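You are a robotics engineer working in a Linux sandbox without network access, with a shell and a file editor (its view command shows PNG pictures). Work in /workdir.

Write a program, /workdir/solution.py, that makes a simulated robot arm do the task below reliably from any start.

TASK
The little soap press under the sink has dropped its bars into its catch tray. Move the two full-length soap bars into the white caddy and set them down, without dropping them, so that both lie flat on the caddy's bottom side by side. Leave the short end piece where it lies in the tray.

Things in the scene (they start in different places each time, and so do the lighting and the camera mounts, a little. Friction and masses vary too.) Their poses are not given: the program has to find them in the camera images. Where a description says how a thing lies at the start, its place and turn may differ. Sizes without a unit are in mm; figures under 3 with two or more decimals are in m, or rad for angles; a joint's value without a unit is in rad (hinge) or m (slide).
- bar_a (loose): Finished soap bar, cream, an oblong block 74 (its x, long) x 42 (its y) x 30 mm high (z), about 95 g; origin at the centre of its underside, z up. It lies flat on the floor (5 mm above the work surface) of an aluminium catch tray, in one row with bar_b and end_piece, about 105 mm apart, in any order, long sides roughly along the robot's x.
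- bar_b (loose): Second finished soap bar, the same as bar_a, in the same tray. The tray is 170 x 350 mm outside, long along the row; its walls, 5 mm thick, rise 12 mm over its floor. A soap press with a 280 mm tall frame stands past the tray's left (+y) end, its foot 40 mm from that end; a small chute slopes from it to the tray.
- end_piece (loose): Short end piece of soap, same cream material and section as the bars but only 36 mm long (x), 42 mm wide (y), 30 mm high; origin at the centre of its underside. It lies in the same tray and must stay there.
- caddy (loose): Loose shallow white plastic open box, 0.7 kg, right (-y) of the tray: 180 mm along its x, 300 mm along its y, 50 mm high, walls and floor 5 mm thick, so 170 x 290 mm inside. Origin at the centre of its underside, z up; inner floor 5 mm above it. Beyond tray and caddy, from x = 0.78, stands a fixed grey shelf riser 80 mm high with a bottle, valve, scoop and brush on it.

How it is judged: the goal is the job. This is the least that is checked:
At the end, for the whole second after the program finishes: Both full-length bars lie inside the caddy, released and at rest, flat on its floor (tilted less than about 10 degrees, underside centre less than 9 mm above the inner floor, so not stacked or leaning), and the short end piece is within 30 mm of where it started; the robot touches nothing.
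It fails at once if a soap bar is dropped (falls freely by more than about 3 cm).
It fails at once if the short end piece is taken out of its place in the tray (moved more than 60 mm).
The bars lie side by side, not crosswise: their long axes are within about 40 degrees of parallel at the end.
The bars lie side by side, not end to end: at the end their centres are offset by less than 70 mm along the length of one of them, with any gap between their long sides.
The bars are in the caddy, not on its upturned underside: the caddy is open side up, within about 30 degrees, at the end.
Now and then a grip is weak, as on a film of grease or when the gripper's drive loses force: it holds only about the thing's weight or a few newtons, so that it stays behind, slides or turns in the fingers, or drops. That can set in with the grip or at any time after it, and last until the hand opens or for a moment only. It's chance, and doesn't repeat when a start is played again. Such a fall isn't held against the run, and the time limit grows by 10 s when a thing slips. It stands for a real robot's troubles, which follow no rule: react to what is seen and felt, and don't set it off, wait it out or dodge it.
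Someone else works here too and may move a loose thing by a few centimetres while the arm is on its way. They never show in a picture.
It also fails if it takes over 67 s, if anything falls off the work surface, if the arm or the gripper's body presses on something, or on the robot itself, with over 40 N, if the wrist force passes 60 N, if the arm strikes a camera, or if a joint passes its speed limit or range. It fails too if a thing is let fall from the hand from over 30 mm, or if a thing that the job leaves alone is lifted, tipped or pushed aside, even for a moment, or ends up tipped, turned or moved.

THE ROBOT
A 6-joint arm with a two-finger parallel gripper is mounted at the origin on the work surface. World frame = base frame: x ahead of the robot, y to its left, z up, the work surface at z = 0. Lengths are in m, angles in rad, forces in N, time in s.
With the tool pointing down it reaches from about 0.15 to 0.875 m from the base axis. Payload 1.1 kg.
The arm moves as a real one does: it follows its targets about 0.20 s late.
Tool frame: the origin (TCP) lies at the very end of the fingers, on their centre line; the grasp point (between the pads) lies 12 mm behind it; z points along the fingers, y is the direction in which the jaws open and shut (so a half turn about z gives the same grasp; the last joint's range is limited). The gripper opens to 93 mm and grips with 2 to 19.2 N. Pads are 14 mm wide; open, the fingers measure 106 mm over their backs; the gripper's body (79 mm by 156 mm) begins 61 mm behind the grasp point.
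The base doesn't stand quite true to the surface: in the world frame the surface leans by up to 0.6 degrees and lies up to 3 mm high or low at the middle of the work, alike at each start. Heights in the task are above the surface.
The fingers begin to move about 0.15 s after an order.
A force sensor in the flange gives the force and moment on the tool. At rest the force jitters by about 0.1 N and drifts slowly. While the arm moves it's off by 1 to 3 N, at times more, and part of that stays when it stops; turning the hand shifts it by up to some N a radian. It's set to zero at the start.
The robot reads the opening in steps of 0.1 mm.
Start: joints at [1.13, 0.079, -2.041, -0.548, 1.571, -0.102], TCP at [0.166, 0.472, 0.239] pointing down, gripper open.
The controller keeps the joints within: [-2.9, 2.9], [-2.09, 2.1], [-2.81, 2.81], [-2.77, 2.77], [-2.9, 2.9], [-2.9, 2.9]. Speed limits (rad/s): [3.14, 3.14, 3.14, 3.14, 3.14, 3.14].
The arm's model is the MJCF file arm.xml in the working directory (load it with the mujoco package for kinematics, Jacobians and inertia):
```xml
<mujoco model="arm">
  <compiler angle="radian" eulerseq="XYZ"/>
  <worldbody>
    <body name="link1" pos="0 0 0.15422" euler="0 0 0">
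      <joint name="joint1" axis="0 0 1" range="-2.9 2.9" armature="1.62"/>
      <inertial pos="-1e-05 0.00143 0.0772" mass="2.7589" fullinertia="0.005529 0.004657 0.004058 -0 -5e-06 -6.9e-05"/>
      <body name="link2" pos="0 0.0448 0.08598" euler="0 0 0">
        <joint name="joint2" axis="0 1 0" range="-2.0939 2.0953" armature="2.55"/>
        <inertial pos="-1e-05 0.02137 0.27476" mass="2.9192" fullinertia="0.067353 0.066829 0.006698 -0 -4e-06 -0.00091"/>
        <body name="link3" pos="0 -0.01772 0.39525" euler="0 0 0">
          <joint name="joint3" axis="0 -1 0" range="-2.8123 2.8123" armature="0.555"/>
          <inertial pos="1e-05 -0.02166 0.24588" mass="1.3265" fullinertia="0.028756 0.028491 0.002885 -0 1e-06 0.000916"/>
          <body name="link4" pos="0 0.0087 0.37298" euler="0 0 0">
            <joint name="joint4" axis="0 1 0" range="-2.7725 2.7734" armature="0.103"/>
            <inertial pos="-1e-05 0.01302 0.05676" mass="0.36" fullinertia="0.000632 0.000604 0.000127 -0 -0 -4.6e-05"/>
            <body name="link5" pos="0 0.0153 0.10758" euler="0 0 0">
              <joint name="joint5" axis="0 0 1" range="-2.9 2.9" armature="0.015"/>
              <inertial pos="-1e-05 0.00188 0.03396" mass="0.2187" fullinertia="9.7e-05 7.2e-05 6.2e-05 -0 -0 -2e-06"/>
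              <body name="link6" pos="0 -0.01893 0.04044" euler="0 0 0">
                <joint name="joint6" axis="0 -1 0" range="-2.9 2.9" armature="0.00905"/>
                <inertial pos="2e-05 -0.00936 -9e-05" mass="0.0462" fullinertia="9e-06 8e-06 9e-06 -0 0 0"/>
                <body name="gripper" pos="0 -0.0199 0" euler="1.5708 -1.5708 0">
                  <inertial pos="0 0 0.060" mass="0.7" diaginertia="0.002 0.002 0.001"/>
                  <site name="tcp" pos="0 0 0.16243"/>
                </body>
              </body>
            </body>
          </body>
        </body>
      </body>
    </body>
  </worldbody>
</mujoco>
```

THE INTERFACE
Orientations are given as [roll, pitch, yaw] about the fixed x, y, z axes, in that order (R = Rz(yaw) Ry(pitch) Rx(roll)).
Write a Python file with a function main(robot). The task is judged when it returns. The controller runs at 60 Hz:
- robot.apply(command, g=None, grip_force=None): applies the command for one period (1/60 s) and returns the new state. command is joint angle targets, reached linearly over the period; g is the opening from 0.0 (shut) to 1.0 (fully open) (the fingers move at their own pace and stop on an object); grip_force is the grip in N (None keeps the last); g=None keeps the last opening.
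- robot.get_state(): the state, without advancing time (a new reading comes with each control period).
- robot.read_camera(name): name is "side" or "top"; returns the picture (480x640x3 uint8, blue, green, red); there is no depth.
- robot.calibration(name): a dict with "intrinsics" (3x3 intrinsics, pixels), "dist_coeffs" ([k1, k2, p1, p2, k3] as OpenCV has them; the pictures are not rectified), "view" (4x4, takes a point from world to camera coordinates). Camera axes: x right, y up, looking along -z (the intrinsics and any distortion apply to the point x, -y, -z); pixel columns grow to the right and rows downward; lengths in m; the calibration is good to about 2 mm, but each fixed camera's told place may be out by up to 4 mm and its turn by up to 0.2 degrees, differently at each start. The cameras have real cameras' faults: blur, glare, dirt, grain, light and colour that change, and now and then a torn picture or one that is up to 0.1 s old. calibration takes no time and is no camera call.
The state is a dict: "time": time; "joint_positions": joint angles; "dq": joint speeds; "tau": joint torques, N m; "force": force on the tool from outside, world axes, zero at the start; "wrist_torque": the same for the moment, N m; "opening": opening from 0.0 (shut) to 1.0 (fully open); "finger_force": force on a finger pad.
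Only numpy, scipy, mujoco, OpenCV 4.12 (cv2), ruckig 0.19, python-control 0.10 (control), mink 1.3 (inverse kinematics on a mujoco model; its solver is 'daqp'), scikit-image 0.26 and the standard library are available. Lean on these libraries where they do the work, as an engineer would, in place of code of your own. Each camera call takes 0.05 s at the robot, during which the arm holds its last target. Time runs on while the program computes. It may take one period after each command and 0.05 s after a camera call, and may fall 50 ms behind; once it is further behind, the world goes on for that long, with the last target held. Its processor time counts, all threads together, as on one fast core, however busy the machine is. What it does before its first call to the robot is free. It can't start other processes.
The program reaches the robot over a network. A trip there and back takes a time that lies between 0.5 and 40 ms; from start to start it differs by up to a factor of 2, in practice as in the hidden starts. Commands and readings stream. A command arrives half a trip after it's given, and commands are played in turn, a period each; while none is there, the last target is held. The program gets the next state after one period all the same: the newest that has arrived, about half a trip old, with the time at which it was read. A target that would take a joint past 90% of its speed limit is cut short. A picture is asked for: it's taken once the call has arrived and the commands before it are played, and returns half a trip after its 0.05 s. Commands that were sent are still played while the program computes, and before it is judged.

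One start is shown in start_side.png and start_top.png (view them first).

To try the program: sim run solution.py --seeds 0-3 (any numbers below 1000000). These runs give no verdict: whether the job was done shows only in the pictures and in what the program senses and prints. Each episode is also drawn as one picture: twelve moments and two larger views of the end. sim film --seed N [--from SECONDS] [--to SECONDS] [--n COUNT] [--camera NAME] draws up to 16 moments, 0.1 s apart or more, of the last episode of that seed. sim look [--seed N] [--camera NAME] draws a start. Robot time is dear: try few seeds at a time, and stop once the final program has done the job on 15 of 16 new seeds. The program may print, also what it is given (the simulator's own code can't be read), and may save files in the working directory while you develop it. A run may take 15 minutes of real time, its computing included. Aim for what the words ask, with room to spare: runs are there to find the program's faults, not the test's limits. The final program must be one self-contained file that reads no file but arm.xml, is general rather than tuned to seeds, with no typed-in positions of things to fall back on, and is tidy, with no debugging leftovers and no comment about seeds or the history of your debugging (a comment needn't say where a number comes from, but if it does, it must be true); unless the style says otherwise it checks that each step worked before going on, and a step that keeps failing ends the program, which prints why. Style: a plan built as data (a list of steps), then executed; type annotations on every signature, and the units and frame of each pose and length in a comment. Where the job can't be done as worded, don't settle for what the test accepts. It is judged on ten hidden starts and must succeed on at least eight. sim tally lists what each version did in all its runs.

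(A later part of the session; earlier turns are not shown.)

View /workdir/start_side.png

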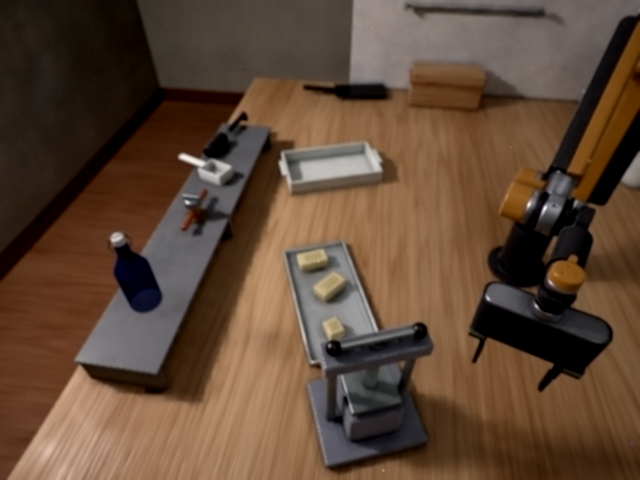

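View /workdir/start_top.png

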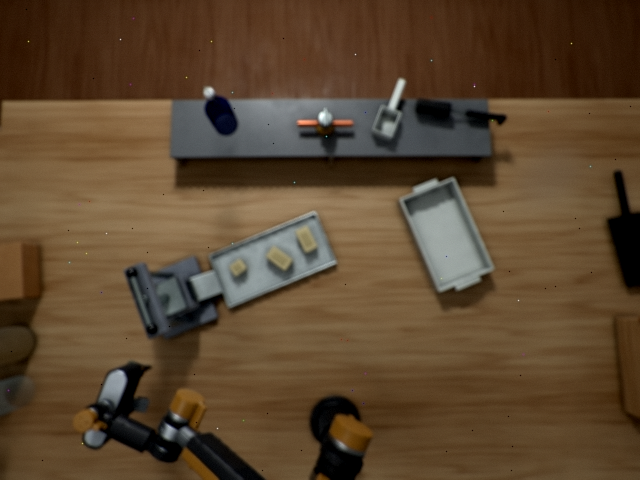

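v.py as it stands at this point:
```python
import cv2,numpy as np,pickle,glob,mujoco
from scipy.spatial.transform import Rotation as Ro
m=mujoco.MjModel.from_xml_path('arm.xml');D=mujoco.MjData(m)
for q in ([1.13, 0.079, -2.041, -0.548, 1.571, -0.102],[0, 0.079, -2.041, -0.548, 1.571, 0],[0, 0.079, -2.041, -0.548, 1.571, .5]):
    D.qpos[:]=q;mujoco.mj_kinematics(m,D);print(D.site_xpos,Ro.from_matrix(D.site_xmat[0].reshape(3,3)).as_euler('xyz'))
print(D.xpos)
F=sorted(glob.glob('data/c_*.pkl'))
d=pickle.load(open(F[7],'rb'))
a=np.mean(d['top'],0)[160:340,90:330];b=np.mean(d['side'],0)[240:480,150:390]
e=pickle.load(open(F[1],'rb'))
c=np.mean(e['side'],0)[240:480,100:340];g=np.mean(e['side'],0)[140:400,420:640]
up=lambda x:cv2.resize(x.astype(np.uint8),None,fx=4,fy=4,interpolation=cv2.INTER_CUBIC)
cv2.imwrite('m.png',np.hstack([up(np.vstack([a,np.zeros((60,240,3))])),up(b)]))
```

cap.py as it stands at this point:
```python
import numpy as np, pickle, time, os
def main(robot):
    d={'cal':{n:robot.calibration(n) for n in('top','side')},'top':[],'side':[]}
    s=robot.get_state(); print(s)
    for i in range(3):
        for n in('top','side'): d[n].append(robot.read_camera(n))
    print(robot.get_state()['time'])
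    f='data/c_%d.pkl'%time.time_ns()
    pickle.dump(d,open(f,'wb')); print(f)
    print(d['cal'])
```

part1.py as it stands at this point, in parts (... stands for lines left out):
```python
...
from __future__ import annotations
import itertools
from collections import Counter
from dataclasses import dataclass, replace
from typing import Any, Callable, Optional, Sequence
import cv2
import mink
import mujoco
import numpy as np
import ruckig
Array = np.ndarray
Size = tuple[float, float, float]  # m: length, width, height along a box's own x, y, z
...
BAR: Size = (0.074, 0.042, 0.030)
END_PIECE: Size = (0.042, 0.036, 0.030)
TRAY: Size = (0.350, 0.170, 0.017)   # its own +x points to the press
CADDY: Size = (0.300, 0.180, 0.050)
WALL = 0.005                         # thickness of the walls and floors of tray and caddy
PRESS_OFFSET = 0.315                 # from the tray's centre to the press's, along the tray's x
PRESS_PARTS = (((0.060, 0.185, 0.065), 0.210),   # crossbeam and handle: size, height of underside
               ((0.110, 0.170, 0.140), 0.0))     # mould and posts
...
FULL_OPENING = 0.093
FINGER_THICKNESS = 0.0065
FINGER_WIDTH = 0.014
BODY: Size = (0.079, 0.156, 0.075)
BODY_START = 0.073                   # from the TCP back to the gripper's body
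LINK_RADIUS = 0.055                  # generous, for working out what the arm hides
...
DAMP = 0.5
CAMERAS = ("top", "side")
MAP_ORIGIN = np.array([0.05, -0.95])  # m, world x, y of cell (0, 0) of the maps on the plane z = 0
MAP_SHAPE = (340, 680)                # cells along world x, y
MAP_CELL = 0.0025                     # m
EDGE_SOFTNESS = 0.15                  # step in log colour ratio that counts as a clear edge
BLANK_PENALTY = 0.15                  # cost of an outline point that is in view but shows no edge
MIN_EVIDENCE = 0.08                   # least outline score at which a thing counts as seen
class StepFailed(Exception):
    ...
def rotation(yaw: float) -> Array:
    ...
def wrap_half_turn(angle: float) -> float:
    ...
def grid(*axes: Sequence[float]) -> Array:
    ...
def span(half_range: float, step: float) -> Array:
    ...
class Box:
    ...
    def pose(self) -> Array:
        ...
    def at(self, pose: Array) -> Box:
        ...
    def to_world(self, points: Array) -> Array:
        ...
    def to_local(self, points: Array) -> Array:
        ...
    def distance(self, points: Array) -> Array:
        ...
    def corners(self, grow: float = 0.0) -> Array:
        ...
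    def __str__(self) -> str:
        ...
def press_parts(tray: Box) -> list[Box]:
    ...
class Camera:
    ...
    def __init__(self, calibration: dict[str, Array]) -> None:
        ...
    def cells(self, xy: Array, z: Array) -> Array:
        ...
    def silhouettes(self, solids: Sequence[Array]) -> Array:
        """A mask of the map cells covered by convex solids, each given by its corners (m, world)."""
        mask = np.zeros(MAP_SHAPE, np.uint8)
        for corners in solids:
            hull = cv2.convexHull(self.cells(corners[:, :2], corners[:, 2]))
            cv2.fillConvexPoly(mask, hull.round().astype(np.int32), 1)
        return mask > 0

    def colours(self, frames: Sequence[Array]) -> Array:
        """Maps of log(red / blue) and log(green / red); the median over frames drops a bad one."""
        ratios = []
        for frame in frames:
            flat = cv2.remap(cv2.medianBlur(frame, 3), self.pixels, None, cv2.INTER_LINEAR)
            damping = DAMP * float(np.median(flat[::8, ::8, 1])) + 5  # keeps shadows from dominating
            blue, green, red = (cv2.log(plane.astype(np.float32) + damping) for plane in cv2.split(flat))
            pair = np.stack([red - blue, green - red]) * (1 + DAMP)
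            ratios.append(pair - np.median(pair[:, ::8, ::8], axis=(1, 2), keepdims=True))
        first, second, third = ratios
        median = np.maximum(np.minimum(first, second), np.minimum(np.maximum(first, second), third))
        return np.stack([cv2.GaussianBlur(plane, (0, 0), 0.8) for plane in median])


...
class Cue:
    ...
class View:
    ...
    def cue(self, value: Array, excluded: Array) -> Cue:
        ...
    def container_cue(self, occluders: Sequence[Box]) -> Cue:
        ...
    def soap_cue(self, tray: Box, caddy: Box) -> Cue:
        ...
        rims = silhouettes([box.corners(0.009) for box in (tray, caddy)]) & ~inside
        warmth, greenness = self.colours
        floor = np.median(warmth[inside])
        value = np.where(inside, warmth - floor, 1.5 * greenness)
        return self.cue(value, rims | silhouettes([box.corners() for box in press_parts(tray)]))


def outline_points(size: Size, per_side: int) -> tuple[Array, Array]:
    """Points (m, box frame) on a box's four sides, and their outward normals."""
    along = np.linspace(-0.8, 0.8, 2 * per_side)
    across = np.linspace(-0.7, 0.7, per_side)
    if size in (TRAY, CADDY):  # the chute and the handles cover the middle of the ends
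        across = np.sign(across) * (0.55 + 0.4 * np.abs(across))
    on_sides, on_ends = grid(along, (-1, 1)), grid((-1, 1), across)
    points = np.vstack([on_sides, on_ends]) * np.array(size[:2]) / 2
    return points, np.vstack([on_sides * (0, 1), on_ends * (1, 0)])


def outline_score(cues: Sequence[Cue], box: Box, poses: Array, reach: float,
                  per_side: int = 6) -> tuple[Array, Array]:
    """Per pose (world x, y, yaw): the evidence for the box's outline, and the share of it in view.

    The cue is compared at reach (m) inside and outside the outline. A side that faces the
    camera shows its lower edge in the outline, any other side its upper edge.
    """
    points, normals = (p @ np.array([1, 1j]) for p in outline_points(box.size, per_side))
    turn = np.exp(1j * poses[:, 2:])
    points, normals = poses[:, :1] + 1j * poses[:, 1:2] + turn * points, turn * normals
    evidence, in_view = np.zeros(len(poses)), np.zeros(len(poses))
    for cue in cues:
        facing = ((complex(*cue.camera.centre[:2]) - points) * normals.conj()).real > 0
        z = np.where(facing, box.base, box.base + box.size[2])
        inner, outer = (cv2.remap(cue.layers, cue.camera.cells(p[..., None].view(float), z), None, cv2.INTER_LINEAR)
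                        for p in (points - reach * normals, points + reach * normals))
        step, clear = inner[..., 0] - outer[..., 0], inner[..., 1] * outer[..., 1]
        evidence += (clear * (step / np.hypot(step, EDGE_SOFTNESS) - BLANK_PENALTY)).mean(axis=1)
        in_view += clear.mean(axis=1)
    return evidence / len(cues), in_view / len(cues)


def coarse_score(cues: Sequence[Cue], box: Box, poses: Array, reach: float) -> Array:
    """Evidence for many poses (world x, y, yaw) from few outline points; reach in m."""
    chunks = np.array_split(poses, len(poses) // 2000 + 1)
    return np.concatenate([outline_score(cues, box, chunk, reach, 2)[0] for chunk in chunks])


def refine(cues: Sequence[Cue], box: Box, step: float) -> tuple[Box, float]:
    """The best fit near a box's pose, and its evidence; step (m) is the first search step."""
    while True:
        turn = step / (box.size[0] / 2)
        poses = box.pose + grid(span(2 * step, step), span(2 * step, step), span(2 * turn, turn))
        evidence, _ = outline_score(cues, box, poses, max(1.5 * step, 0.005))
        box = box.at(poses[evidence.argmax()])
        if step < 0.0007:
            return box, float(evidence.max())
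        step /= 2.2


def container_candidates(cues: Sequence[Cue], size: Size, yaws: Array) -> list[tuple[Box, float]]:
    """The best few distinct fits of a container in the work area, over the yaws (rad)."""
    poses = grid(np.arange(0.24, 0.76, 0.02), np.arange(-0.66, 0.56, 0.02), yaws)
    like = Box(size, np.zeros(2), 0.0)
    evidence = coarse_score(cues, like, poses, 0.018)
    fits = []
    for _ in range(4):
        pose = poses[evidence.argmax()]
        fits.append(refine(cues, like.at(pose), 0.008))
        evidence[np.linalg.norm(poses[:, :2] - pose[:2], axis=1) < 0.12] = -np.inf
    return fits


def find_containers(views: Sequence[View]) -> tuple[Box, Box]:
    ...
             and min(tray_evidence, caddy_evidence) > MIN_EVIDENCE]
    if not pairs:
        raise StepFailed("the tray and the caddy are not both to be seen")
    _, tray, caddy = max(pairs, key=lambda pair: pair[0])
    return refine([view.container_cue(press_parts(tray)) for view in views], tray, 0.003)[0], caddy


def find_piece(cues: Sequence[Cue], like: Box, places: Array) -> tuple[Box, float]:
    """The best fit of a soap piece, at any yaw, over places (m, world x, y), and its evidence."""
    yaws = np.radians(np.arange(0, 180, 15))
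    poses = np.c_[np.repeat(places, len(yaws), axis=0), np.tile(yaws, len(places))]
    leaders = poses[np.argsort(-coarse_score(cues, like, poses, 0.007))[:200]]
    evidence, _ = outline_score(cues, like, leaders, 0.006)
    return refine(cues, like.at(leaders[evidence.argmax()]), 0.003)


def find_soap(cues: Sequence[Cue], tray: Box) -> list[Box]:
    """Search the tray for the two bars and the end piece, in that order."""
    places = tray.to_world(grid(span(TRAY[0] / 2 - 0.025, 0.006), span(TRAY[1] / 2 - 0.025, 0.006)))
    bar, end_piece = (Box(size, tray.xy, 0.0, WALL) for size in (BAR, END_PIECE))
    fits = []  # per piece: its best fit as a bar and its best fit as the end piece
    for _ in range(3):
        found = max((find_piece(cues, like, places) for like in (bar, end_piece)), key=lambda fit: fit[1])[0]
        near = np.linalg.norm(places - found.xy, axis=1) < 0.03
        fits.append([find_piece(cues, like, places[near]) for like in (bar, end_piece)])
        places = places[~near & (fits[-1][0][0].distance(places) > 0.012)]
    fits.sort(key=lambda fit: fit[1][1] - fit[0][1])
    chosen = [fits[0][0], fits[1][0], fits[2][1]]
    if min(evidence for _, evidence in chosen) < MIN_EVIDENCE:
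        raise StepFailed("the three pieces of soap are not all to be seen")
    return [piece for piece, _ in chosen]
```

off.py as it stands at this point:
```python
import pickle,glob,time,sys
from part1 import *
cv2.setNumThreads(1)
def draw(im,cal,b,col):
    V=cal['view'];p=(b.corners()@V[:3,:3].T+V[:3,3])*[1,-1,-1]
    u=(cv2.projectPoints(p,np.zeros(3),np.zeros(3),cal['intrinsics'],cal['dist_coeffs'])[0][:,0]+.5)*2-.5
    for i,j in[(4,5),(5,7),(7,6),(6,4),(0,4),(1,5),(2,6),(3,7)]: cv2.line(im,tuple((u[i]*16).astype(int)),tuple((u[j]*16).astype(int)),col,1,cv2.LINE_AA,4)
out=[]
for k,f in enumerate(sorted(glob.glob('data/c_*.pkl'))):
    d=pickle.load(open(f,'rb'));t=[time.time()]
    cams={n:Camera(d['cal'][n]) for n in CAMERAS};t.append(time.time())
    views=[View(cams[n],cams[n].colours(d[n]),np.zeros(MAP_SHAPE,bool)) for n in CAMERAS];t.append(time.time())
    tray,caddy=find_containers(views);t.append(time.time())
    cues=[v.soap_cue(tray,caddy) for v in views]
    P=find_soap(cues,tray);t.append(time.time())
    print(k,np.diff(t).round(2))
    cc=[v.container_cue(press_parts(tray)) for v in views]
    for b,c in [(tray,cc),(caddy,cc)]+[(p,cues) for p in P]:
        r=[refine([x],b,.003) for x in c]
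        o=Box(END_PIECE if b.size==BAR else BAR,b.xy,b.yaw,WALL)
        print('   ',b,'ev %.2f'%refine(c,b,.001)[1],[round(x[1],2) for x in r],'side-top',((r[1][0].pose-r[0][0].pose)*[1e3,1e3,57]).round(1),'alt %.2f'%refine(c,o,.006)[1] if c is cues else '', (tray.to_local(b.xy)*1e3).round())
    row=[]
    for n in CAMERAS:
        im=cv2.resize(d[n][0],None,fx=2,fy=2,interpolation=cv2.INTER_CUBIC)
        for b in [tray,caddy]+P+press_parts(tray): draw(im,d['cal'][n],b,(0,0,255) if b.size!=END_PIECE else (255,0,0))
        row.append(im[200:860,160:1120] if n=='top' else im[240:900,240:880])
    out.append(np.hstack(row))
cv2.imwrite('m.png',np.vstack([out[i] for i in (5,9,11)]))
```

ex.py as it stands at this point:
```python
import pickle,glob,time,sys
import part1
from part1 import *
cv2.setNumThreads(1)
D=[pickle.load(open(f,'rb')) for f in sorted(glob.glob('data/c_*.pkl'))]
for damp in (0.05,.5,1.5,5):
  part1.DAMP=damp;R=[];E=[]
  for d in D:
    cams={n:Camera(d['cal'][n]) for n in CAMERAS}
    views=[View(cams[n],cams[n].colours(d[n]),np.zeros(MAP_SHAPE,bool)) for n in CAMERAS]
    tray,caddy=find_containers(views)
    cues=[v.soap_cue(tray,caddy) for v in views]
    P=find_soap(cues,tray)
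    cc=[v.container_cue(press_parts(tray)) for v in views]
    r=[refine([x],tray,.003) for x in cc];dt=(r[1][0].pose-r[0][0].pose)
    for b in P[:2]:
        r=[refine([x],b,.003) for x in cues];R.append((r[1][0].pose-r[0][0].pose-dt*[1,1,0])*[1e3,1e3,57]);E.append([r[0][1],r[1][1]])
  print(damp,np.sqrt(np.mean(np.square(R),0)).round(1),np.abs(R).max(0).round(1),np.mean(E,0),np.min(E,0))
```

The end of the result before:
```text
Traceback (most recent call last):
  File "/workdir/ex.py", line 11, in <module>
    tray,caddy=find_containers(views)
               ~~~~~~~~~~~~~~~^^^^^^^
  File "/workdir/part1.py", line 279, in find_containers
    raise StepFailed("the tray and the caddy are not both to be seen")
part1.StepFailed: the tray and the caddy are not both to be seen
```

```bash
cd /workdir; cat > v.py <<'E'
import pickle,glob
import part1
from part1 import *
D=[pickle.load(open(f,'rb')) for f in sorted(glob.glob('data/c_*.pkl'))]
for k in (5,11):
    d=D[k]
    cams={n:Camera(d['cal'][n]) for n in CAMERAS}
    views=[View(cams[n],cams[n].colours(d[n]),np.zeros(MAP_SHAPE,bool)) for n in CAMERAS]
    cues=[v.container_cue([]) for v in views]
    for cs in (cues,cues[:1],cues[1:]):
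      print([(str(b),round(e,2)) for b,e in container_candidates(cs,TRAY,np.radians(np.arange(35, 150, 10)))])
      print([(str(b),round(e,2)) for b,e in container_candidates(cs,CADDY,np.radians(np.arange(0, 180, 10)))])
cv2.imwrite('m.png',np.vstack([np.clip(c.layers[::-1,::-1,0]*250+100,0,255) for c in cues]).astype(np.uint8))
E
python v.py
```

View /workdir/m.png

```text
[('(516, 214) mm at 100 deg', 0.55), ('(476, 409) mm at 103 deg', 0.29), ('(460, 505) mm at 89 deg', 0.14), ('(518, -337) mm at 154 deg', 0.18)]
[('(503, -319) mm at 154 deg', 0.39), ('(476, 429) mm at 100 deg', 0.37), ('(511, 226) mm at 100 deg', 0.4), ('(456, 561) mm at 98 deg', 0.25)]
[('(514, 208) mm at 99 deg', 0.75), ('(466, 465) mm at 100 deg', 0.29), ('(492, 321) mm at 103 deg', 0.33), ('(492, -309) mm at 154 deg', 0.24)]
[('(502, -314) mm at 155 deg', 0.68), ('(515, 184) mm at 99 deg', 0.52), ('(467, 476) mm at 94 deg', 0.38), ('(488, 351) mm at 99 deg', 0.37)]
[('(476, 407) mm at 104 deg', 0.31), ('(626, 227) mm at 92 deg', 0.22), ('(531, -379) mm at 154 deg', 0.26), ('(516, 218) mm at 99 deg', 0.42)]
[('(511, -331) mm at 154 deg', 0.26), ('(476, 433) mm at 100 deg', 0.4), ('(512, 227) mm at 100 deg', 0.35), ('(608, 248) mm at 91 deg', 0.23)]
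[('(476, 146) mm at 81 deg', 0.54), ('(527, 400) mm at 76 deg', 0.21), ('(596, 137) mm at 89 deg', 0.19), ('(495, 279) mm at 83 deg', 0.27)]
[('(477, 163) mm at 81 deg', 0.41), ('(511, 377) mm at 81 deg', 0.34), ('(477, -316) mm at 12 deg', 0.14), ('(534, 516) mm at 81 deg', 0.28)]
[('(475, 147) mm at 82 deg', 0.53), ('(507, 402) mm at 83 deg', 0.33), ('(491, 274) mm at 83 deg', 0.28), ('(254, 356) mm at 109 deg', 0.02)]
[('(514, 407) mm at 81 deg', 0.38), ('(476, 163) mm at 82 deg', 0.5), ('(284, 223) mm at 80 deg', 0.22), ('(247, 374) mm at 120 deg', 0.03)]
[('(479, 144) mm at 81 deg', 0.58), ('(598, 139) mm at 81 deg', 0.32), ('(579, 375) mm at 108 deg', 0.25), ('(495, -337) mm at 27 deg', 0.15)]
[('(481, 166) mm at 82 deg', 0.35), ('(479, -327) mm at 11 deg', 0.33), ('(557, 363) mm at 116 deg', 0.32), ('(592, 162) mm at 87 deg', 0.21)]
```

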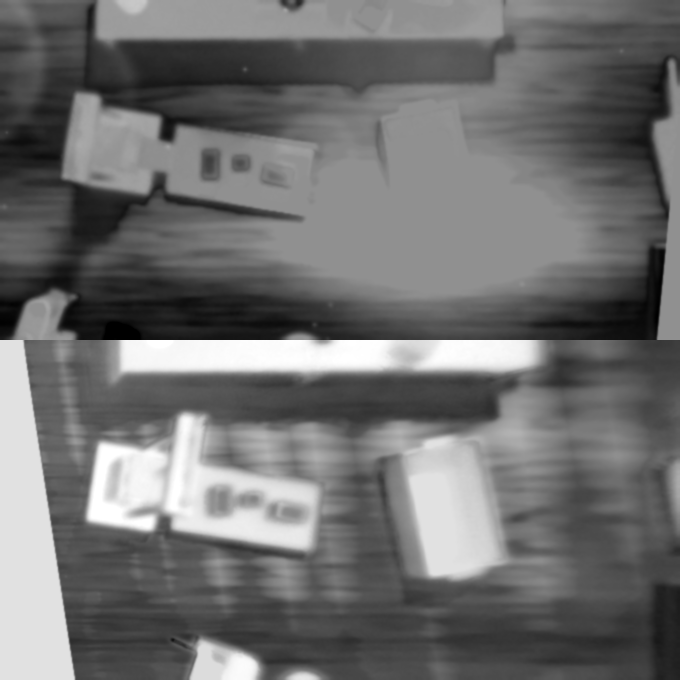

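```bash
cd /workdir; python - <<'E'
s=open('part1.py').read()
a=s.index('    def colours(');b=s.index('def outline_points')
s=s[:a]+'''    def view(self, frames: Sequence[Array], occluders: Sequence[Array]) -> View:
        """Merge three frames, by a median that drops a bad one; occluders are corners (m, world)."""
        maps, white = [], []
        for frame in frames:
            flat = cv2.remap(cv2.medianBlur(frame, 3), self.pixels, None, cv2.INTER_LINEAR)
            damping = DAMP * float(np.median(flat[::8, ::8, 1])) + 5  # keeps shadows from dominating
            blue, green, red = (cv2.log(plane.astype(np.float32) + damping) for plane in cv2.split(flat))
            layers = np.stack([red - blue, green - red, blue]) * (1 + DAMP)
            maps.append(layers - np.median(layers[:, ::8, ::8], axis=(1, 2), keepdims=True))
            white.append(flat[..., 0] > 250)
        first, second, third = maps
        median = np.maximum(np.minimum(first, second), np.minimum(np.maximum(first, second), third))
        warmth, greenness, brightness = (cv2.GaussianBlur(plane, (0, 0), 0.8) for plane in median)
        return View(self, warmth, greenness, brightness, np.sum(white, axis=0) > 1, self.silhouettes(occluders))


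@dataclass(frozen=True, eq=False)
class Cue:
    """One camera's map in which the thing sought is higher than its surroundings."""
    camera: Camera
    layers: Array  # per cell: the value; 1 if it is in clear view; 1 if it is blown out


@dataclass(frozen=True, eq=False)
class View:
    """One camera's look at the scene, as maps relative to the wooden surface's colour."""
    camera: Camera
    warmth: Array      # log(red / blue)
    greenness: Array   # log(green / red)
    brightness: Array  # log(blue)
    blown_out: Array   # mask
    hidden: Array      # mask of the cells behind the arm

    def cue(self, value: Array, occluders: Sequence[Box] = (), excluded: Array | bool = False) -> Cue:
        """A cue from a map, less what the arm, the occluders and the excluded mask cover."""
        covered = self.hidden | excluded | self.camera.silhouettes([box.corners() for box in occluders])
        clear = self.camera.in_frame * ~covered
        return Cue(self.camera, cv2.merge([value, clear, self.blown_out.astype(np.float32)]))

    def tray_cue(self, occluders: Sequence[Box] = ()) -> Cue:
        """The tray is less warm in colour than the wood."""
        return self.cue(-self.warmth, occluders)

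    def caddy_cue(self) -> Cue:
        """The caddy is less warm and brighter than the wood."""
        return self.cue((self.brightness - self.warmth) / 2)

    def soap_cue(self, tray: Box, caddy: Box) -> Cue:
        """Soap is warmer than the tray and the caddy, and greener than the wood around them."""
        silhouettes = self.camera.silhouettes
        inside = silhouettes([box.corners(-0.007)[4:] for box in (tray, caddy)])
        rims = silhouettes([box.corners(0.009) for box in (tray, caddy)]) & ~inside
        value = np.where(inside, self.warmth - np.median(self.warmth[inside]), 1.5 * self.greenness)
        return self.cue(value, press_parts(tray), rims)


'''+s[b:]
s=s.replace('''        step, clear = inner[..., 0] - outer[..., 0], inner[..., 1] * outer[..., 1]
''','''        step = inner[..., 0] - outer[..., 0]
        clear = inner[..., 1] * outer[..., 1] * (1 - inner[..., 2] * outer[..., 2])
''')
a=s.index('def container_candidates');b=s.index('def find_piece')
s=s[:a]+'''def search(cues: Sequence[Cue], like: Box, places: Array, yaws: Array, step: float) -> tuple[Box, float]:
    """The best fit over places (m, world x, y), step (m) apart, and yaws (rad), and its evidence."""
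    poses = np.c_[np.repeat(places, len(yaws), axis=0), np.tile(yaws, len(places))]
    chunks = np.array_split(poses, len(poses) // 2000 + 1)
    rough = np.concatenate([outline_score(cues, like, chunk, step, per_side=2)[0] for chunk in chunks])
    leaders = poses[np.argsort(-rough)[:200]]
    evidence, _ = outline_score(cues, like, leaders, step)
    return refine(cues, like.at(leaders[evidence.argmax()]), step / 2)


def find_containers(views: Sequence[View]) -> tuple[Box, Box]:
    """Search the whole work area for the tray and then, to its right, for the caddy."""
    step = 0.016
    places = grid(np.arange(0.24, 0.76, step), np.arange(-0.66, 0.56, step))  # m, world
    tray, _ = search([view.tray_cue() for view in views], Box(TRAY, np.zeros(2), 0.0),
                     places, np.radians(np.arange(40, 141, 10)), step)
    tray, tray_evidence = refine([view.tray_cue(press_parts(tray)) for view in views], tray, 0.003)
    places = places[(places[:, 1] < tray.xy[1]) & (tray.distance(places) > CADDY[1] / 2)]
    if tray_evidence < MIN_EVIDENCE or not len(places):
        raise StepFailed("the tray is not to be seen")
    caddy, caddy_evidence = search([view.caddy_cue() for view in views], Box(CADDY, np.zeros(2), 0.0),
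                                   places, np.radians(np.arange(0, 180, 10)), step)
    if caddy_evidence < MIN_EVIDENCE:
        raise StepFailed("the caddy is not to be seen")
    return tray, caddy


'''+s[b:]
a=s.index('def coarse_score');b=s.index('def refine')
s=s[:a]+s[b:]
a=s.index('    yaws = np.radians(np.arange(0, 180, 15))');b=s.index('def find_soap')
s=s[:a]+'    return search(cues, like, places, np.radians(np.arange(0, 180, 15)), 0.006)\n\n\n'+s[b:]
open('part1.py','w').write(s)
for f in('ex.py','off.py'):
    s=open(f).read()
    s=s.replace("View(cams[n],cams[n].colours(d[n]),np.zeros(MAP_SHAPE,bool))","cams[n].view(d[n],[])").replace('container_cue','tray_cue').replace('(caddy,cc)','(caddy,[v.caddy_cue() for v in views])')
    s=s.replace("E.append([r[0][1],r[1][1]])","E.append([r[0][1],r[1][1]]+[refine([v.caddy_cue()],caddy,.003)[1] for v in views])")
    open(f,'w').write(s)
E
OMP_NUM_THREADS=1 python ex.py;OMP_NUM_THREADS=1 python off.py
```

View /workdir/m.png

```text
0.05 [5.2 7.  6. ] [10.5 16.5 16.5] [0.60802164 0.55302535 0.73293876 0.62851648] [0.20174104 0.35460725 0.25294605 0.20074214]
0.5 [4.4 6.4 4.8] [ 9.6 17.1 11.2] [0.61621235 0.54786316 0.73120963 0.61321865] [0.19616872 0.34214655 0.23423903 0.17721643]
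1.5 [4.9 6.3 3.7] [14.  17.4  9.2] [0.6244592  0.55247509 0.73015439 0.59990808] [0.1933282  0.32935002 0.21868818 0.16497913]
5 [4.6 6.2 3.9] [13.4 17.3  8.3] [0.63229916 0.5588338  0.72152228 0.60556422] [0.19034831 0.31828991 0.11039647 0.30670854]
0 [0.03 0.08 0.35 0.41]
    (616, 292) mm at 115 deg ev 0.69 [0.78, 0.63] side-top [ 3.6 -4.6 -0.2]  [0. 0.]
    (614, -185) mm at 125 deg ev 0.73 [0.79, 0.75] side-top [  0.7 -11.1   0.5]  [-431.  203.]
    (623, 287) mm at 1 deg ev 0.66 [0.69, 0.63] side-top [-2.3  0.6 -1. ] alt 0.53 [-8. -4.]
    (584, 375) mm at 167 deg ev 0.68 [0.69, 0.67] side-top [-2.3 -0.6  3.3] alt 0.56 [88. -6.]
    (654, 198) mm at 92 deg ev 0.62 [0.66, 0.59] side-top [ -0.6   0.6 -10.5] alt 0.38 [-101.    6.]
1 [0.03 0.08 0.33 0.4 ]
    (585, 254) mm at 74 deg ev 0.75 [0.79, 0.73] side-top [-0.6 -4.  -2.1]  [0. 0.]
    (583, -235) mm at 36 deg ev 0.74 [0.8, 0.68] side-top [2.1 0.  0. ]  [-470. -135.]
    (584, 350) mm at 83 deg ev 0.68 [0.72, 0.65] side-top [0.  1.2 1. ] alt 0.53 [91. 28.]
    (590, 244) mm at 168 deg ev 0.67 [0.72, 0.62] side-top [1.4 0.7 1.1] alt 0.53 [-9. -7.]
    (564, 157) mm at 81 deg ev 0.66 [0.72, 0.6] side-top [ 1.4 -0.6  7.7] alt 0.36 [-99.  -7.]
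2 [0.02 0.06 0.32 0.4 ]
    (544, 174) mm at 75 deg ev 0.66 [0.68, 0.67] side-top [-6.9 -3.3  0. ]  [0. 0.]
    (576, -312) mm at 102 deg ev 0.72 [0.79, 0.7] side-top [-3.  -8.4 -0.2]  [-460. -161.]
    (554, 185) mm at 7 deg ev 0.45 [0.43, 0.48] side-top [-3.7 -3.  11.2] alt 0.36 [13. -7.]
    (525, 94) mm at 33 deg ev 0.47 [0.51, 0.49] side-top [-9.   0.1  3.7] alt 0.43 [-82.  -3.]
    (581, 269) mm at 57 deg ev 0.58 [0.64, 0.57] side-top [-8.  -1.2 12.9] alt 0.29 [102. -10.]
3 [0.02 0.07 0.35 0.4 ]
    (526, 356) mm at 84 deg ev 0.74 [0.78, 0.76] side-top [  3.6 -10.8   0. ]  [0. 0.]
    (528, -279) mm at 103 deg ev 0.51 [0.72, 0.48] side-top [  0.  -17.3   0.5]  [-632.  -63.]
    (544, 457) mm at 132 deg ev 0.65 [0.68, 0.66] side-top [ 2.1 -8.1  0. ] alt 0.54 [102.  -7.]
    (525, 251) mm at -3 deg ev 0.53 [0.68, 0.44] side-top [  3.  -10.4  -2.5] alt 0.45 [-105.   -9.]
    (528, 353) mm at 85 deg ev 0.61 [0.67, 0.61] side-top [ 3.  -8.1  3.4] alt 0.32 [-3. -2.]
4 [0.03 0.07 0.31 0.3 ]
    (535, 330) mm at 90 deg ev 0.77 [0.78, 0.78] side-top [ 4.5 -0.6  0.7]  [0. 0.]
    (586, -311) mm at 157 deg ev 0.79 [0.82, 0.77] side-top [ 5.4 -2.7 -0. ]  [-641.  -52.]
    (522, 245) mm at 170 deg ev 0.66 [0.69, 0.63] side-top [ 1.4  0.1 -0.8] alt 0.53 [-85.  13.]
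    (525, 425) mm at 135 deg ev 0.66 [0.66, 0.67] side-top [-2.1  4.6 10.2] alt 0.54 [95. 10.]
    (545, 332) mm at 87 deg ev 0.63 [0.63, 0.67] side-top [-4.6  5.7 -5.7] alt 0.30 [  2. -10.]
5 [0.02 0.06 0.31 0.38]
    (515, 213) mm at 99 deg ev 0.53 [0.75, 0.38] side-top [3.  8.7 0.4]  [0. 0.]
    (504, -322) mm at 154 deg ev 0.43 [0.73, 0.35] side-top [ -1.4 -12.   -0.8]  [-527.   96.]
    (519, 95) mm at -2 deg ev 0.47 [0.71, 0.34] side-top [ 1.2 -8.4 -1. ] alt 0.38 [-117.   15.]
    (502, 186) mm at 167 deg ev 0.49 [0.71, 0.35] side-top [-6.6 -6.  -0.4] alt 0.40 [-24.  17.]
    (493, 318) mm at 105 deg ev 0.51 [0.66, 0.42] side-top [-5.   6.  -8.5] alt 0.27 [107.   5.]
6 [0.02 0.06 0.32 0.41]
    (525, 182) mm at 83 deg ev 0.71 [0.79, 0.64] side-top [ 1.4 -7.2 -0.7]  [0. 0.]
    (555, -204) mm at 158 deg ev 0.75 [0.8, 0.74] side-top [ 5.4 -7.6 -0.5]  [-380.  -80.]
    (538, 165) mm at -1 deg ev 0.62 [0.71, 0.55] side-top [3.  2.3 0. ] alt 0.49 [-15. -15.]
    (546, 278) mm at 27 deg ev 0.60 [0.7, 0.52] side-top [ 3.6 -0.7 -9.2] alt 0.53 [98. -9.]
    (527, 75) mm at 71 deg ev 0.62 [0.71, 0.55] side-top [3.  0.6 0.3] alt 0.36 [-106.  -15.]
7 [0.02 0.06 0.33 0.4 ]
    (432, 235) mm at 62 deg ev 0.77 [0.79, 0.75] side-top [ 2.7 -1.  -0.4]  [0. 0.]
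    (600, -148) mm at 115 deg ev 0.74 [0.81, 0.71] side-top [ 3.9 -7.  -0.8]  [-259. -328.]
    (444, 237) mm at 110 deg ev 0.65 [0.71, 0.61] side-top [2.7 0.6 2.1] alt 0.52 [  7. -10.]
    (491, 320) mm at 162 deg ev 0.65 [0.7, 0.61] side-top [3.3 1.2 1. ] alt 0.50 [103. -12.]
    (381, 149) mm at 67 deg ev 0.63 [0.71, 0.57] side-top [3.9 0.6 5.4] alt 0.36 [-100.    5.]
8 [0.02 0.07 0.32 0.41]
    (418, 226) mm at 98 deg ev 0.70 [0.79, 0.62] side-top [-4.6 -5.  -0.2]  [0. 0.]
    (470, -276) mm at 101 deg ev 0.61 [0.79, 0.64] side-top [  0.  -16.   -0.6]  [-504.   22.]
    (413, 291) mm at 3 deg ev 0.66 [0.74, 0.62] side-top [-0.7 -6.   0. ] alt 0.54 [65. -4.]
    (422, 203) mm at 3 deg ev 0.65 [0.74, 0.59] side-top [-1.5 -6.6 -0.2] alt 0.52 [-23.  -1.]
    (446, 120) mm at 92 deg ev 0.64 [0.73, 0.58] side-top [ 0.  -7.4  1.7] alt 0.36 [-109.  -12.]
9 [0.02 0.06 0.31 0.42]
    (457, 114) mm at 74 deg ev 0.59 [0.62, 0.62] side-top [-6.6  1.6  0.3]  [0. 0.]
    (547, -234) mm at 4 deg ev 0.65 [0.7, 0.63] side-top [-2.3  4.4  0.4]  [-310. -183.]
    (433, 28) mm at 0 deg ev 0.30 [0.2, 0.43] side-top [ 1.2 -5.3  8.1] alt 0.29 [-89.   0.]
    (464, 111) mm at 111 deg ev 0.35 [0.25, 0.46] side-top [2.1 5.9 2.1] alt 0.36 [-1. -8.]
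    (467, 222) mm at 80 deg ev 0.39 [0.36, 0.42] side-top [0.  1.6 3.7] alt 0.21 [106.  20.]
10 [0.02 0.07 0.32 0.41]
    (480, 144) mm at 60 deg ev 0.74 [0.79, 0.7] side-top [-1.4  1.4  0.2]  [0. 0.]
    (455, -238) mm at 152 deg ev 0.77 [0.8, 0.74] side-top [ 2.  -1.5  0. ]  [-345. -167.]
    (489, 141) mm at 163 deg ev 0.67 [0.71, 0.63] side-top [0.  3.9 2.1] alt 0.52 [ 2. -9.]
    (527, 232) mm at 5 deg ev 0.67 [0.71, 0.64] side-top [0.  3.9 2.3] alt 0.53 [100.   3.]
    (429, 49) mm at 77 deg ev 0.66 [0.71, 0.61] side-top [0.  3.  5.4] alt 0.40 [-108.   -3.]
11 [0.02 0.06 0.3  0.4 ]
    (476, 147) mm at 81 deg ev 0.52 [0.54, 0.53] side-top [ 3.9 -3.  -0.7]  [0. 0.]
    (273, 138) mm at 80 deg ev 0.20 [0.23, 0.18] side-top [ 3.7 10.7  1.7]  [-41. 199.]
    (487, 218) mm at 0 deg ev 0.46 [0.52, 0.45] side-top [ 9.6  2.1 -3.2] alt 0.37 [72.  1.]
    (455, 59) mm at 79 deg ev 0.24 [0.2, 0.42] side-top [  9.  -12.2  10.2] alt 0.22 [-90.   7.]
    (490, 144) mm at 96 deg ev 0.39 [0.45, 0.4] side-top [ 8.1 -6.   9.8] alt 0.22 [ -1. -14.]
```

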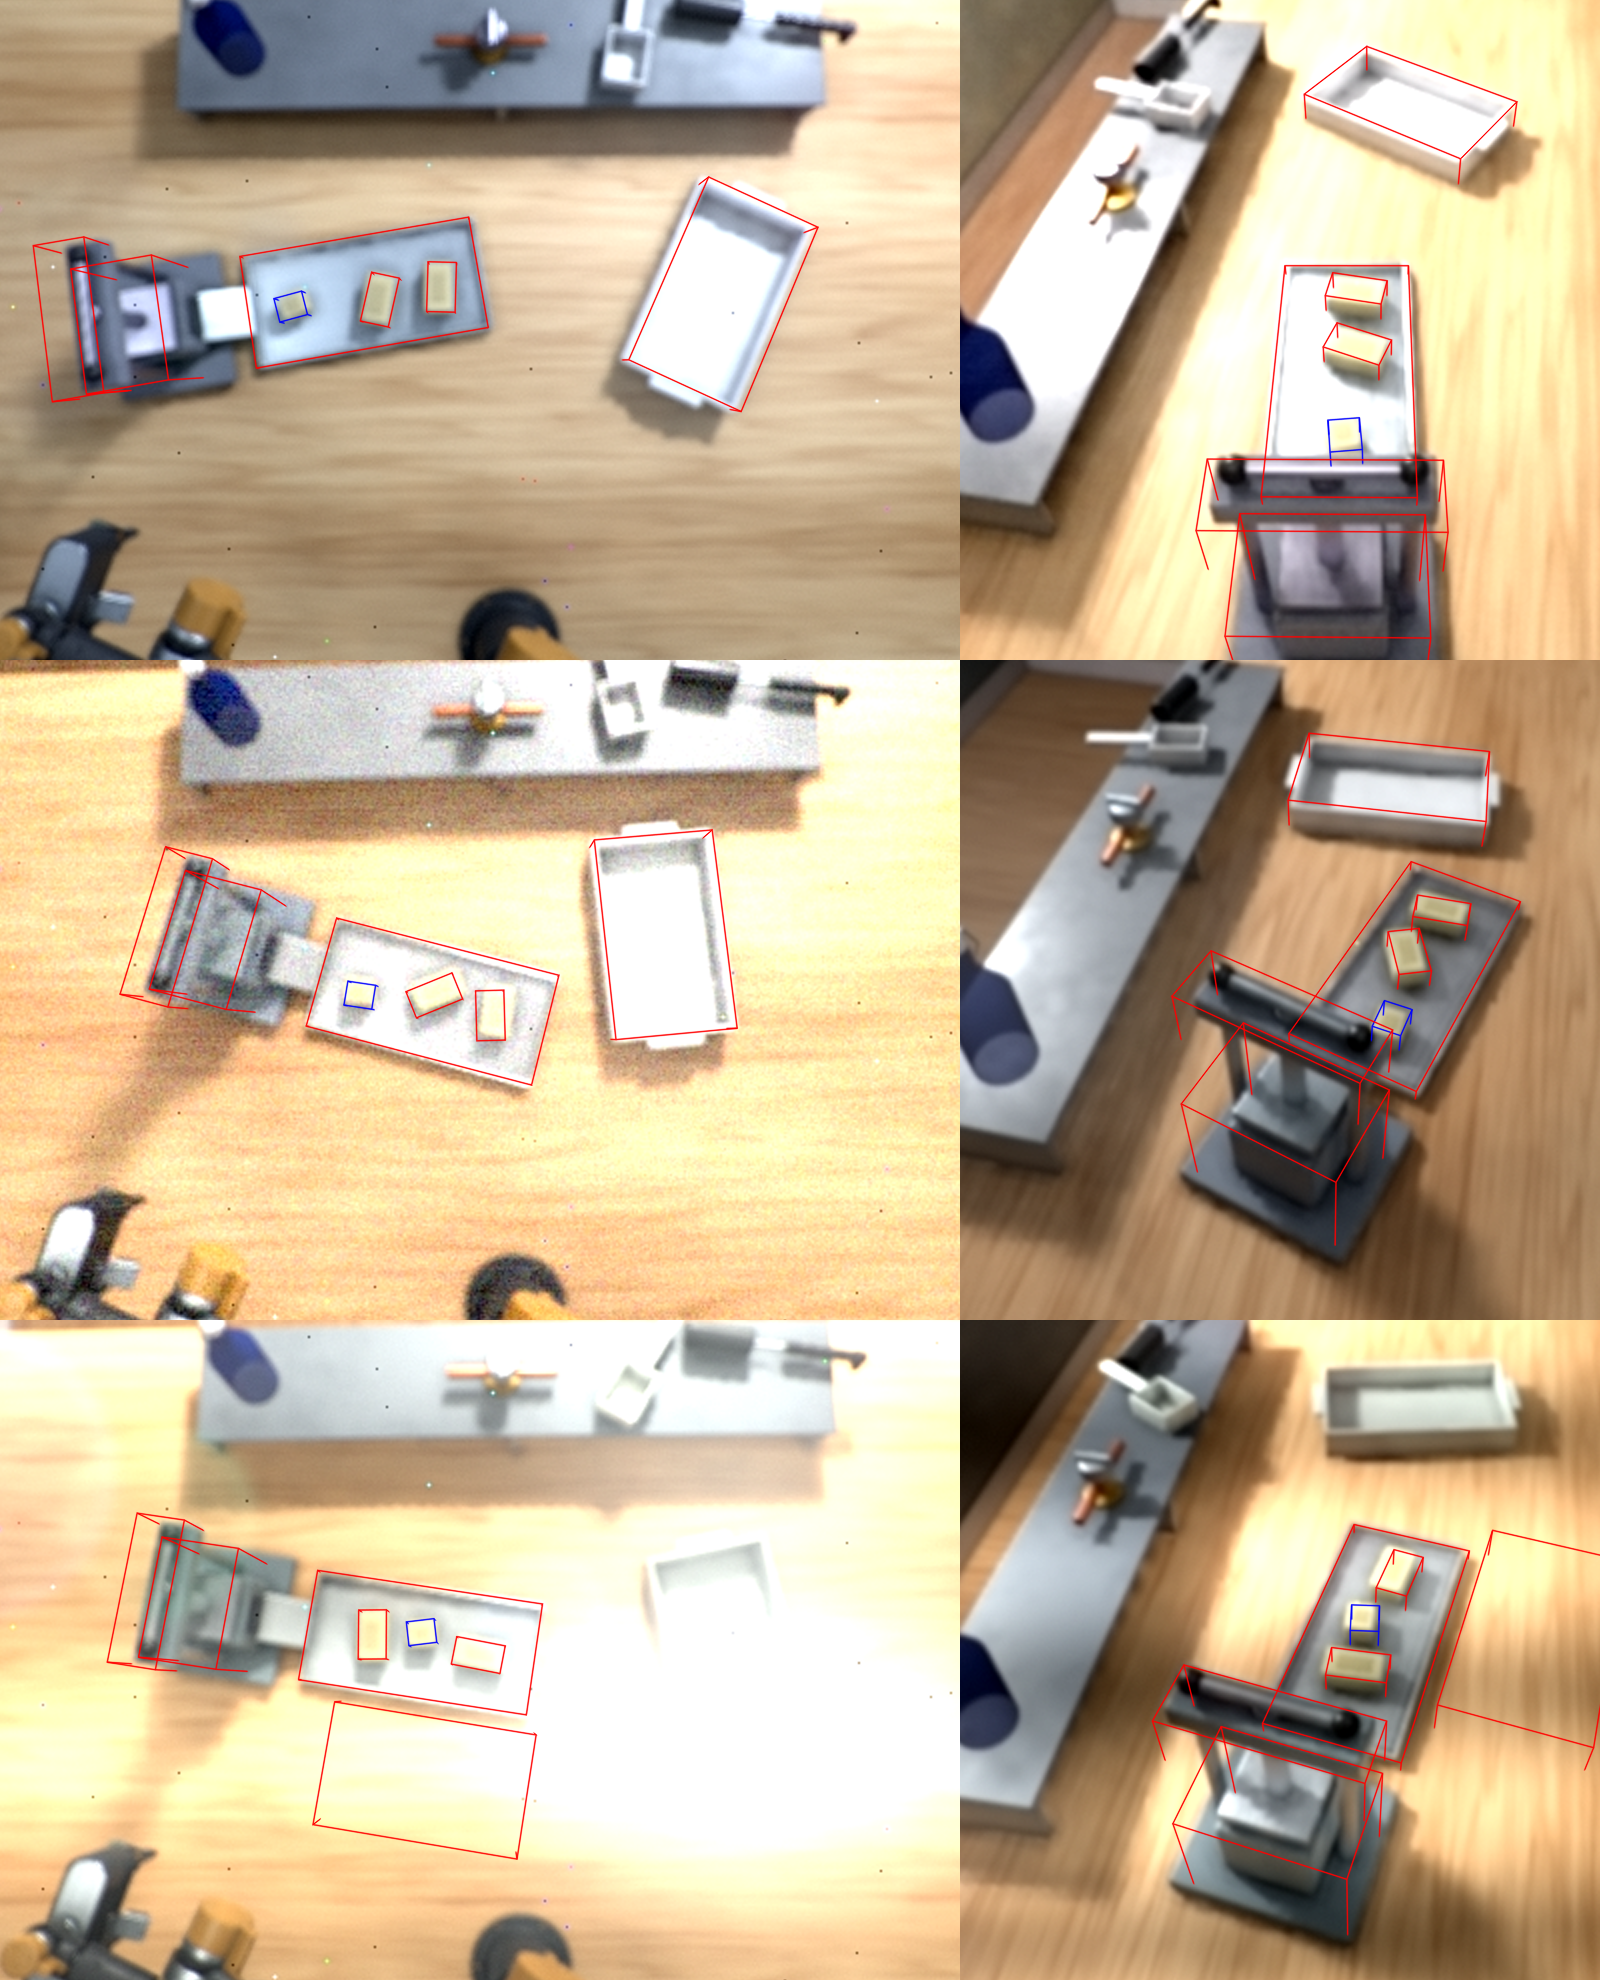

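```bash
cd /workdir; sed -i "s/; print(s)//; /print(d\['cal'\])/d" cap.py; sim run cap.py --seeds 12-27 | grep -c ran
cat > v.py <<'E'
import cv2,numpy as np,pickle,glob
F=sorted(glob.glob('data/c_*.pkl'))[12:]
I=[]
for f in F:
    d=pickle.load(open(f,'rb'))
    I.append(np.hstack([d['top'][0][130:380,100:540],d['side'][0][130:380,200:420]]))
I+= [I[0]*0]*2
cv2.imwrite('m.png',np.vstack([np.hstack(I[i:i+3]) for i in range(0,18,3)]))
E
python v.py
```

View /workdir/m.png

```text
16
```

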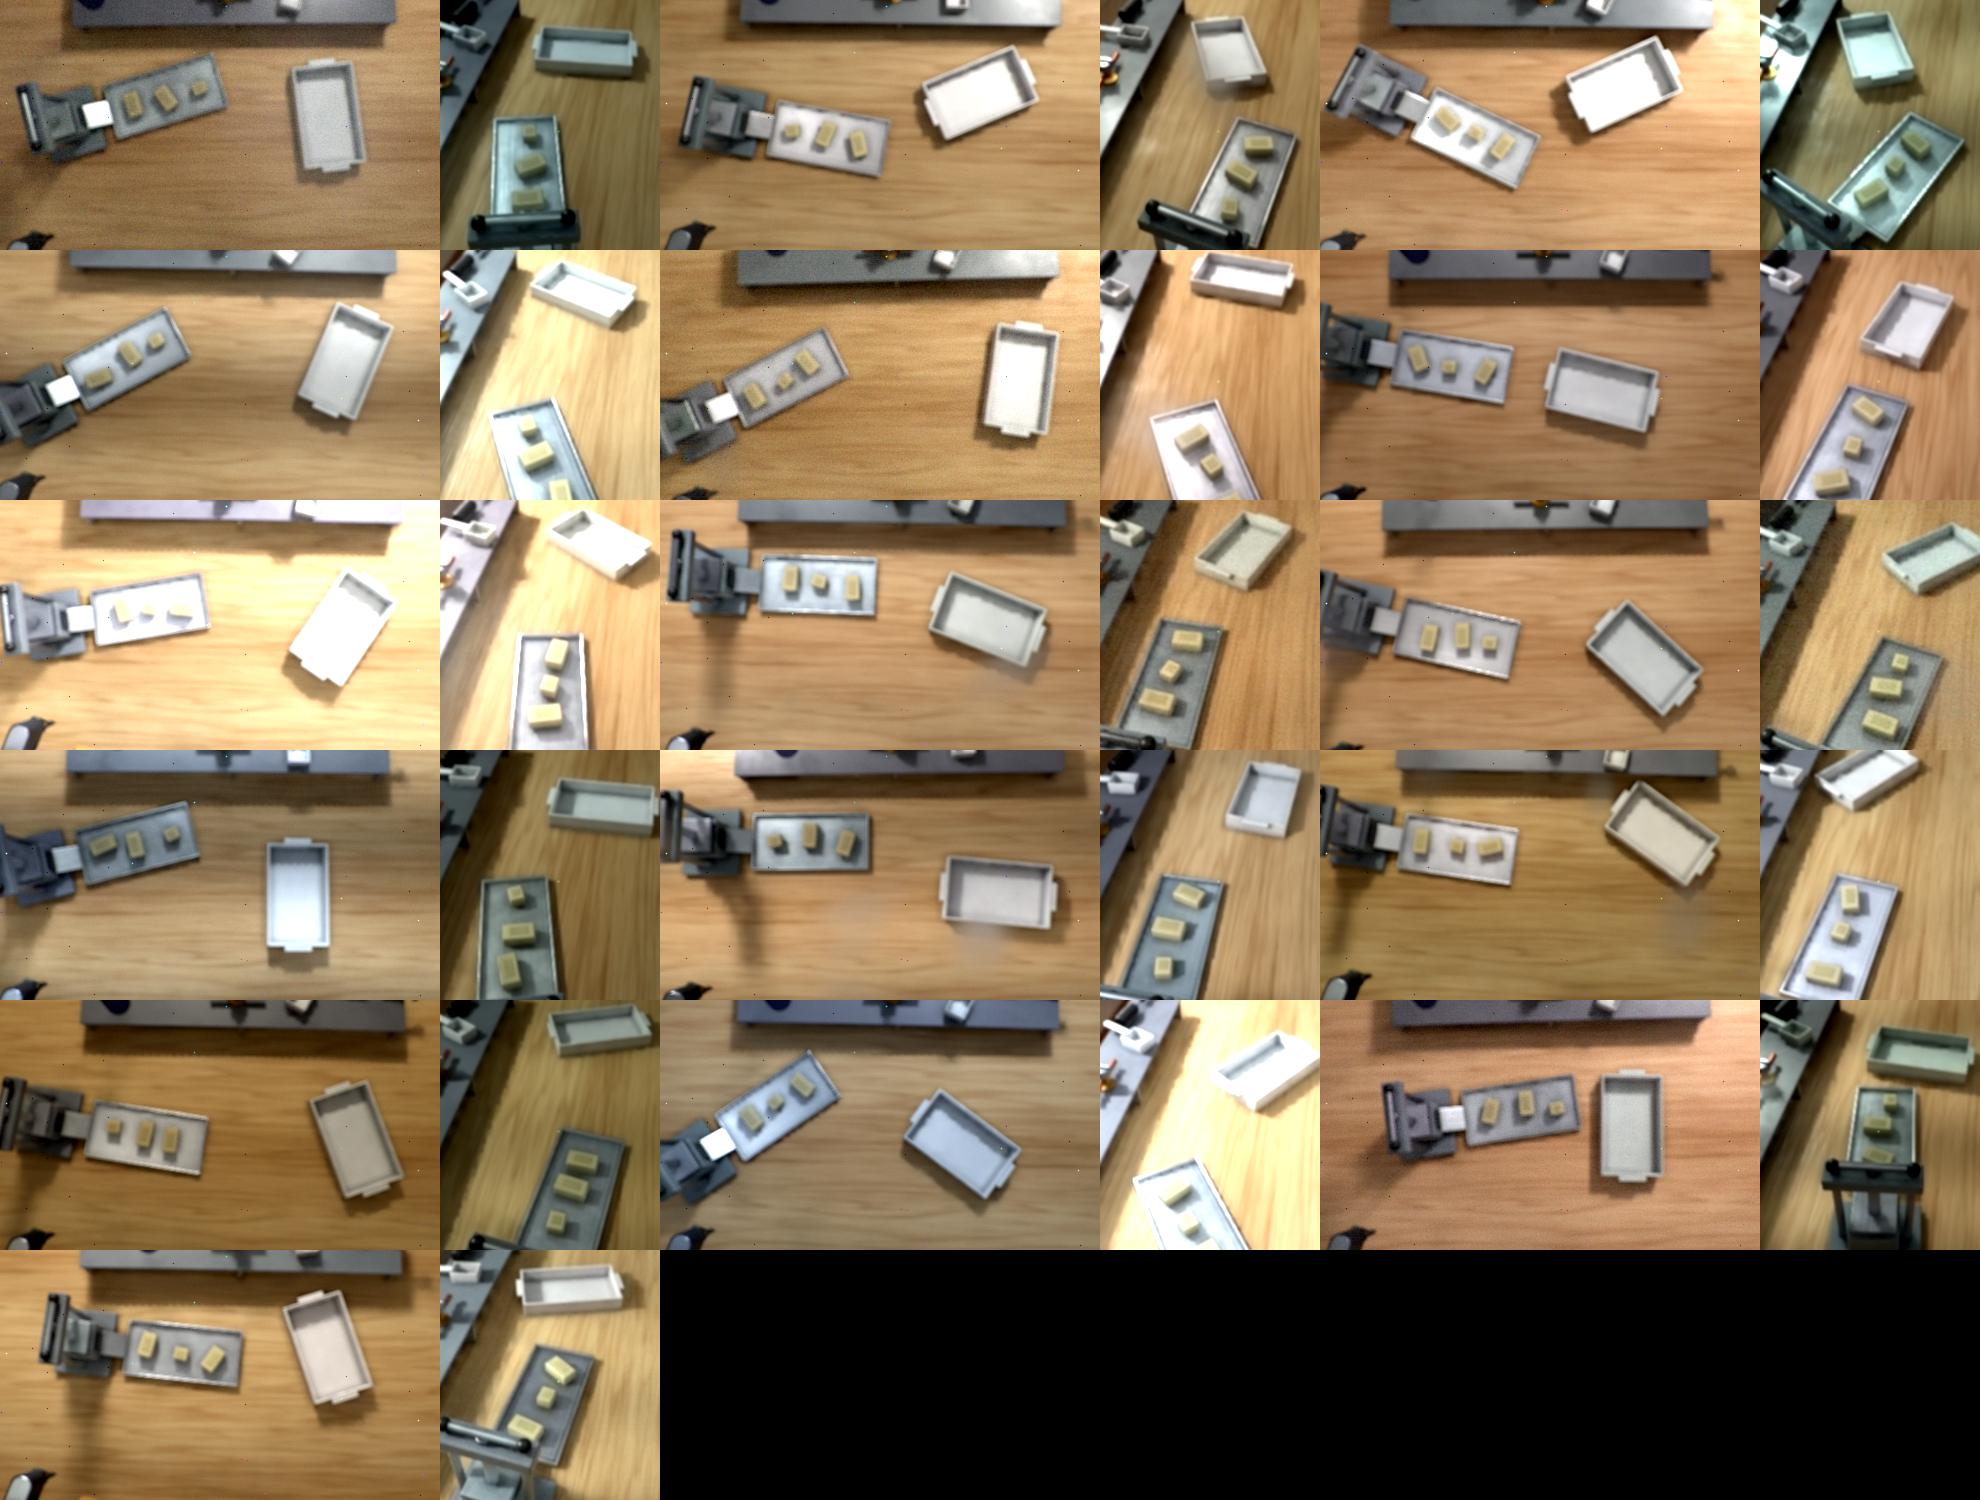

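```bash
cd /workdir; cat > ex.py <<'E'
import pickle,glob,time,sys
import part1
from part1 import *
cv2.setNumThreads(1)
D=[pickle.load(open(f,'rb')) for f in sorted(glob.glob('data/c_*.pkl'))]
V=[[Camera(d['cal'][n]).view(d[n],[]) for n in CAMERAS] for d in D]
T=[find_containers(v) for v in V]
T[11]=(T[11][0],Box(CADDY,np.array([.477,-.32]),.2))
for name,fn in dict(w=lambda v:-v.warmth,w2=lambda v:-v.warmth/2,bw=lambda v:(v.brightness-v.warmth)/2,g=lambda v:(v.greenness-v.warmth)/2,gg=lambda v:v.greenness,
   gb=lambda v:(v.greenness-v.warmth+.3*v.brightness)/2).items():
  for reach in(.016,.03):
    M=[]
    for views,(tray,caddy) in zip(V,T):
        cues=[v.cue(fn(v)) for v in views]
        places=grid(np.arange(0.24, 0.76, .016), np.arange(-0.66, 0.56, .016))
        places=places[(tray.to_local(places)[:,0]<-.175)&(tray.distance(places)>.09)]
        yaws=np.radians(np.arange(0,180,10))
        poses = np.c_[np.repeat(places, len(yaws), axis=0), np.tile(yaws, len(places))]
        e=np.concatenate([outline_score(cues,caddy,c,reach,2)[0] for c in np.array_split(poses,20)])
        near=(np.linalg.norm(poses[:,:2]-caddy.xy,axis=1)<.04)&(abs(wrap_half_turn(poses[:,2]-caddy.yaw))<.3)
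        M.append(e[near].max()-e[~near].max())
    o=np.argsort(M)[:5];print(name,reach,o,np.array(M)[o].round(2), refine([v.cue(fn(v)) for v in V[11]],T[11][1],.008)[0])
E
OMP_NUM_THREADS=1 python ex.py
```

```text
w 0.016 [11  5 18 13  7] [0.08 0.21 0.23 0.23 0.24] (477, -316) mm at 11 deg
w 0.03 [11 10 13 12 21] [0.04 0.11 0.11 0.11 0.11] (477, -316) mm at 11 deg
w2 0.016 [11  5 18 13 14] [0.07 0.15 0.18 0.23 0.23] (468, -326) mm at 14 deg
w2 0.03 [11  5 13 10 24] [0.04 0.12 0.13 0.14 0.15] (468, -326) mm at 14 deg
bw 0.016 [11  3  5 26  7] [-0.01  0.06  0.11  0.15  0.16] (479, -326) mm at 11 deg
bw 0.03 [ 3 11 26 24 23] [0.   0.03 0.05 0.08 0.1 ] (479, -326) mm at 11 deg
g 0.016 [11  5 18 13 14] [0.04 0.18 0.2  0.23 0.24] (467, -328) mm at 15 deg
g 0.03 [11  5 10 13 24] [0.04 0.11 0.12 0.13 0.14] (467, -328) mm at 15 deg
gg 0.016 [11 18  5 13 25] [-0.07  0.06  0.07  0.19  0.2 ] (468, -330) mm at 13 deg
gg 0.03 [11 18  5 13 23] [0.   0.   0.06 0.14 0.14] (468, -330) mm at 13 deg
gb 0.016 [11  5  7 18 24] [0.01 0.17 0.19 0.21 0.23] (479, -328) mm at 11 deg
gb 0.03 [11  5 23 10 24] [0.04 0.11 0.11 0.13 0.14] (479, -328) mm at 11 deg
```

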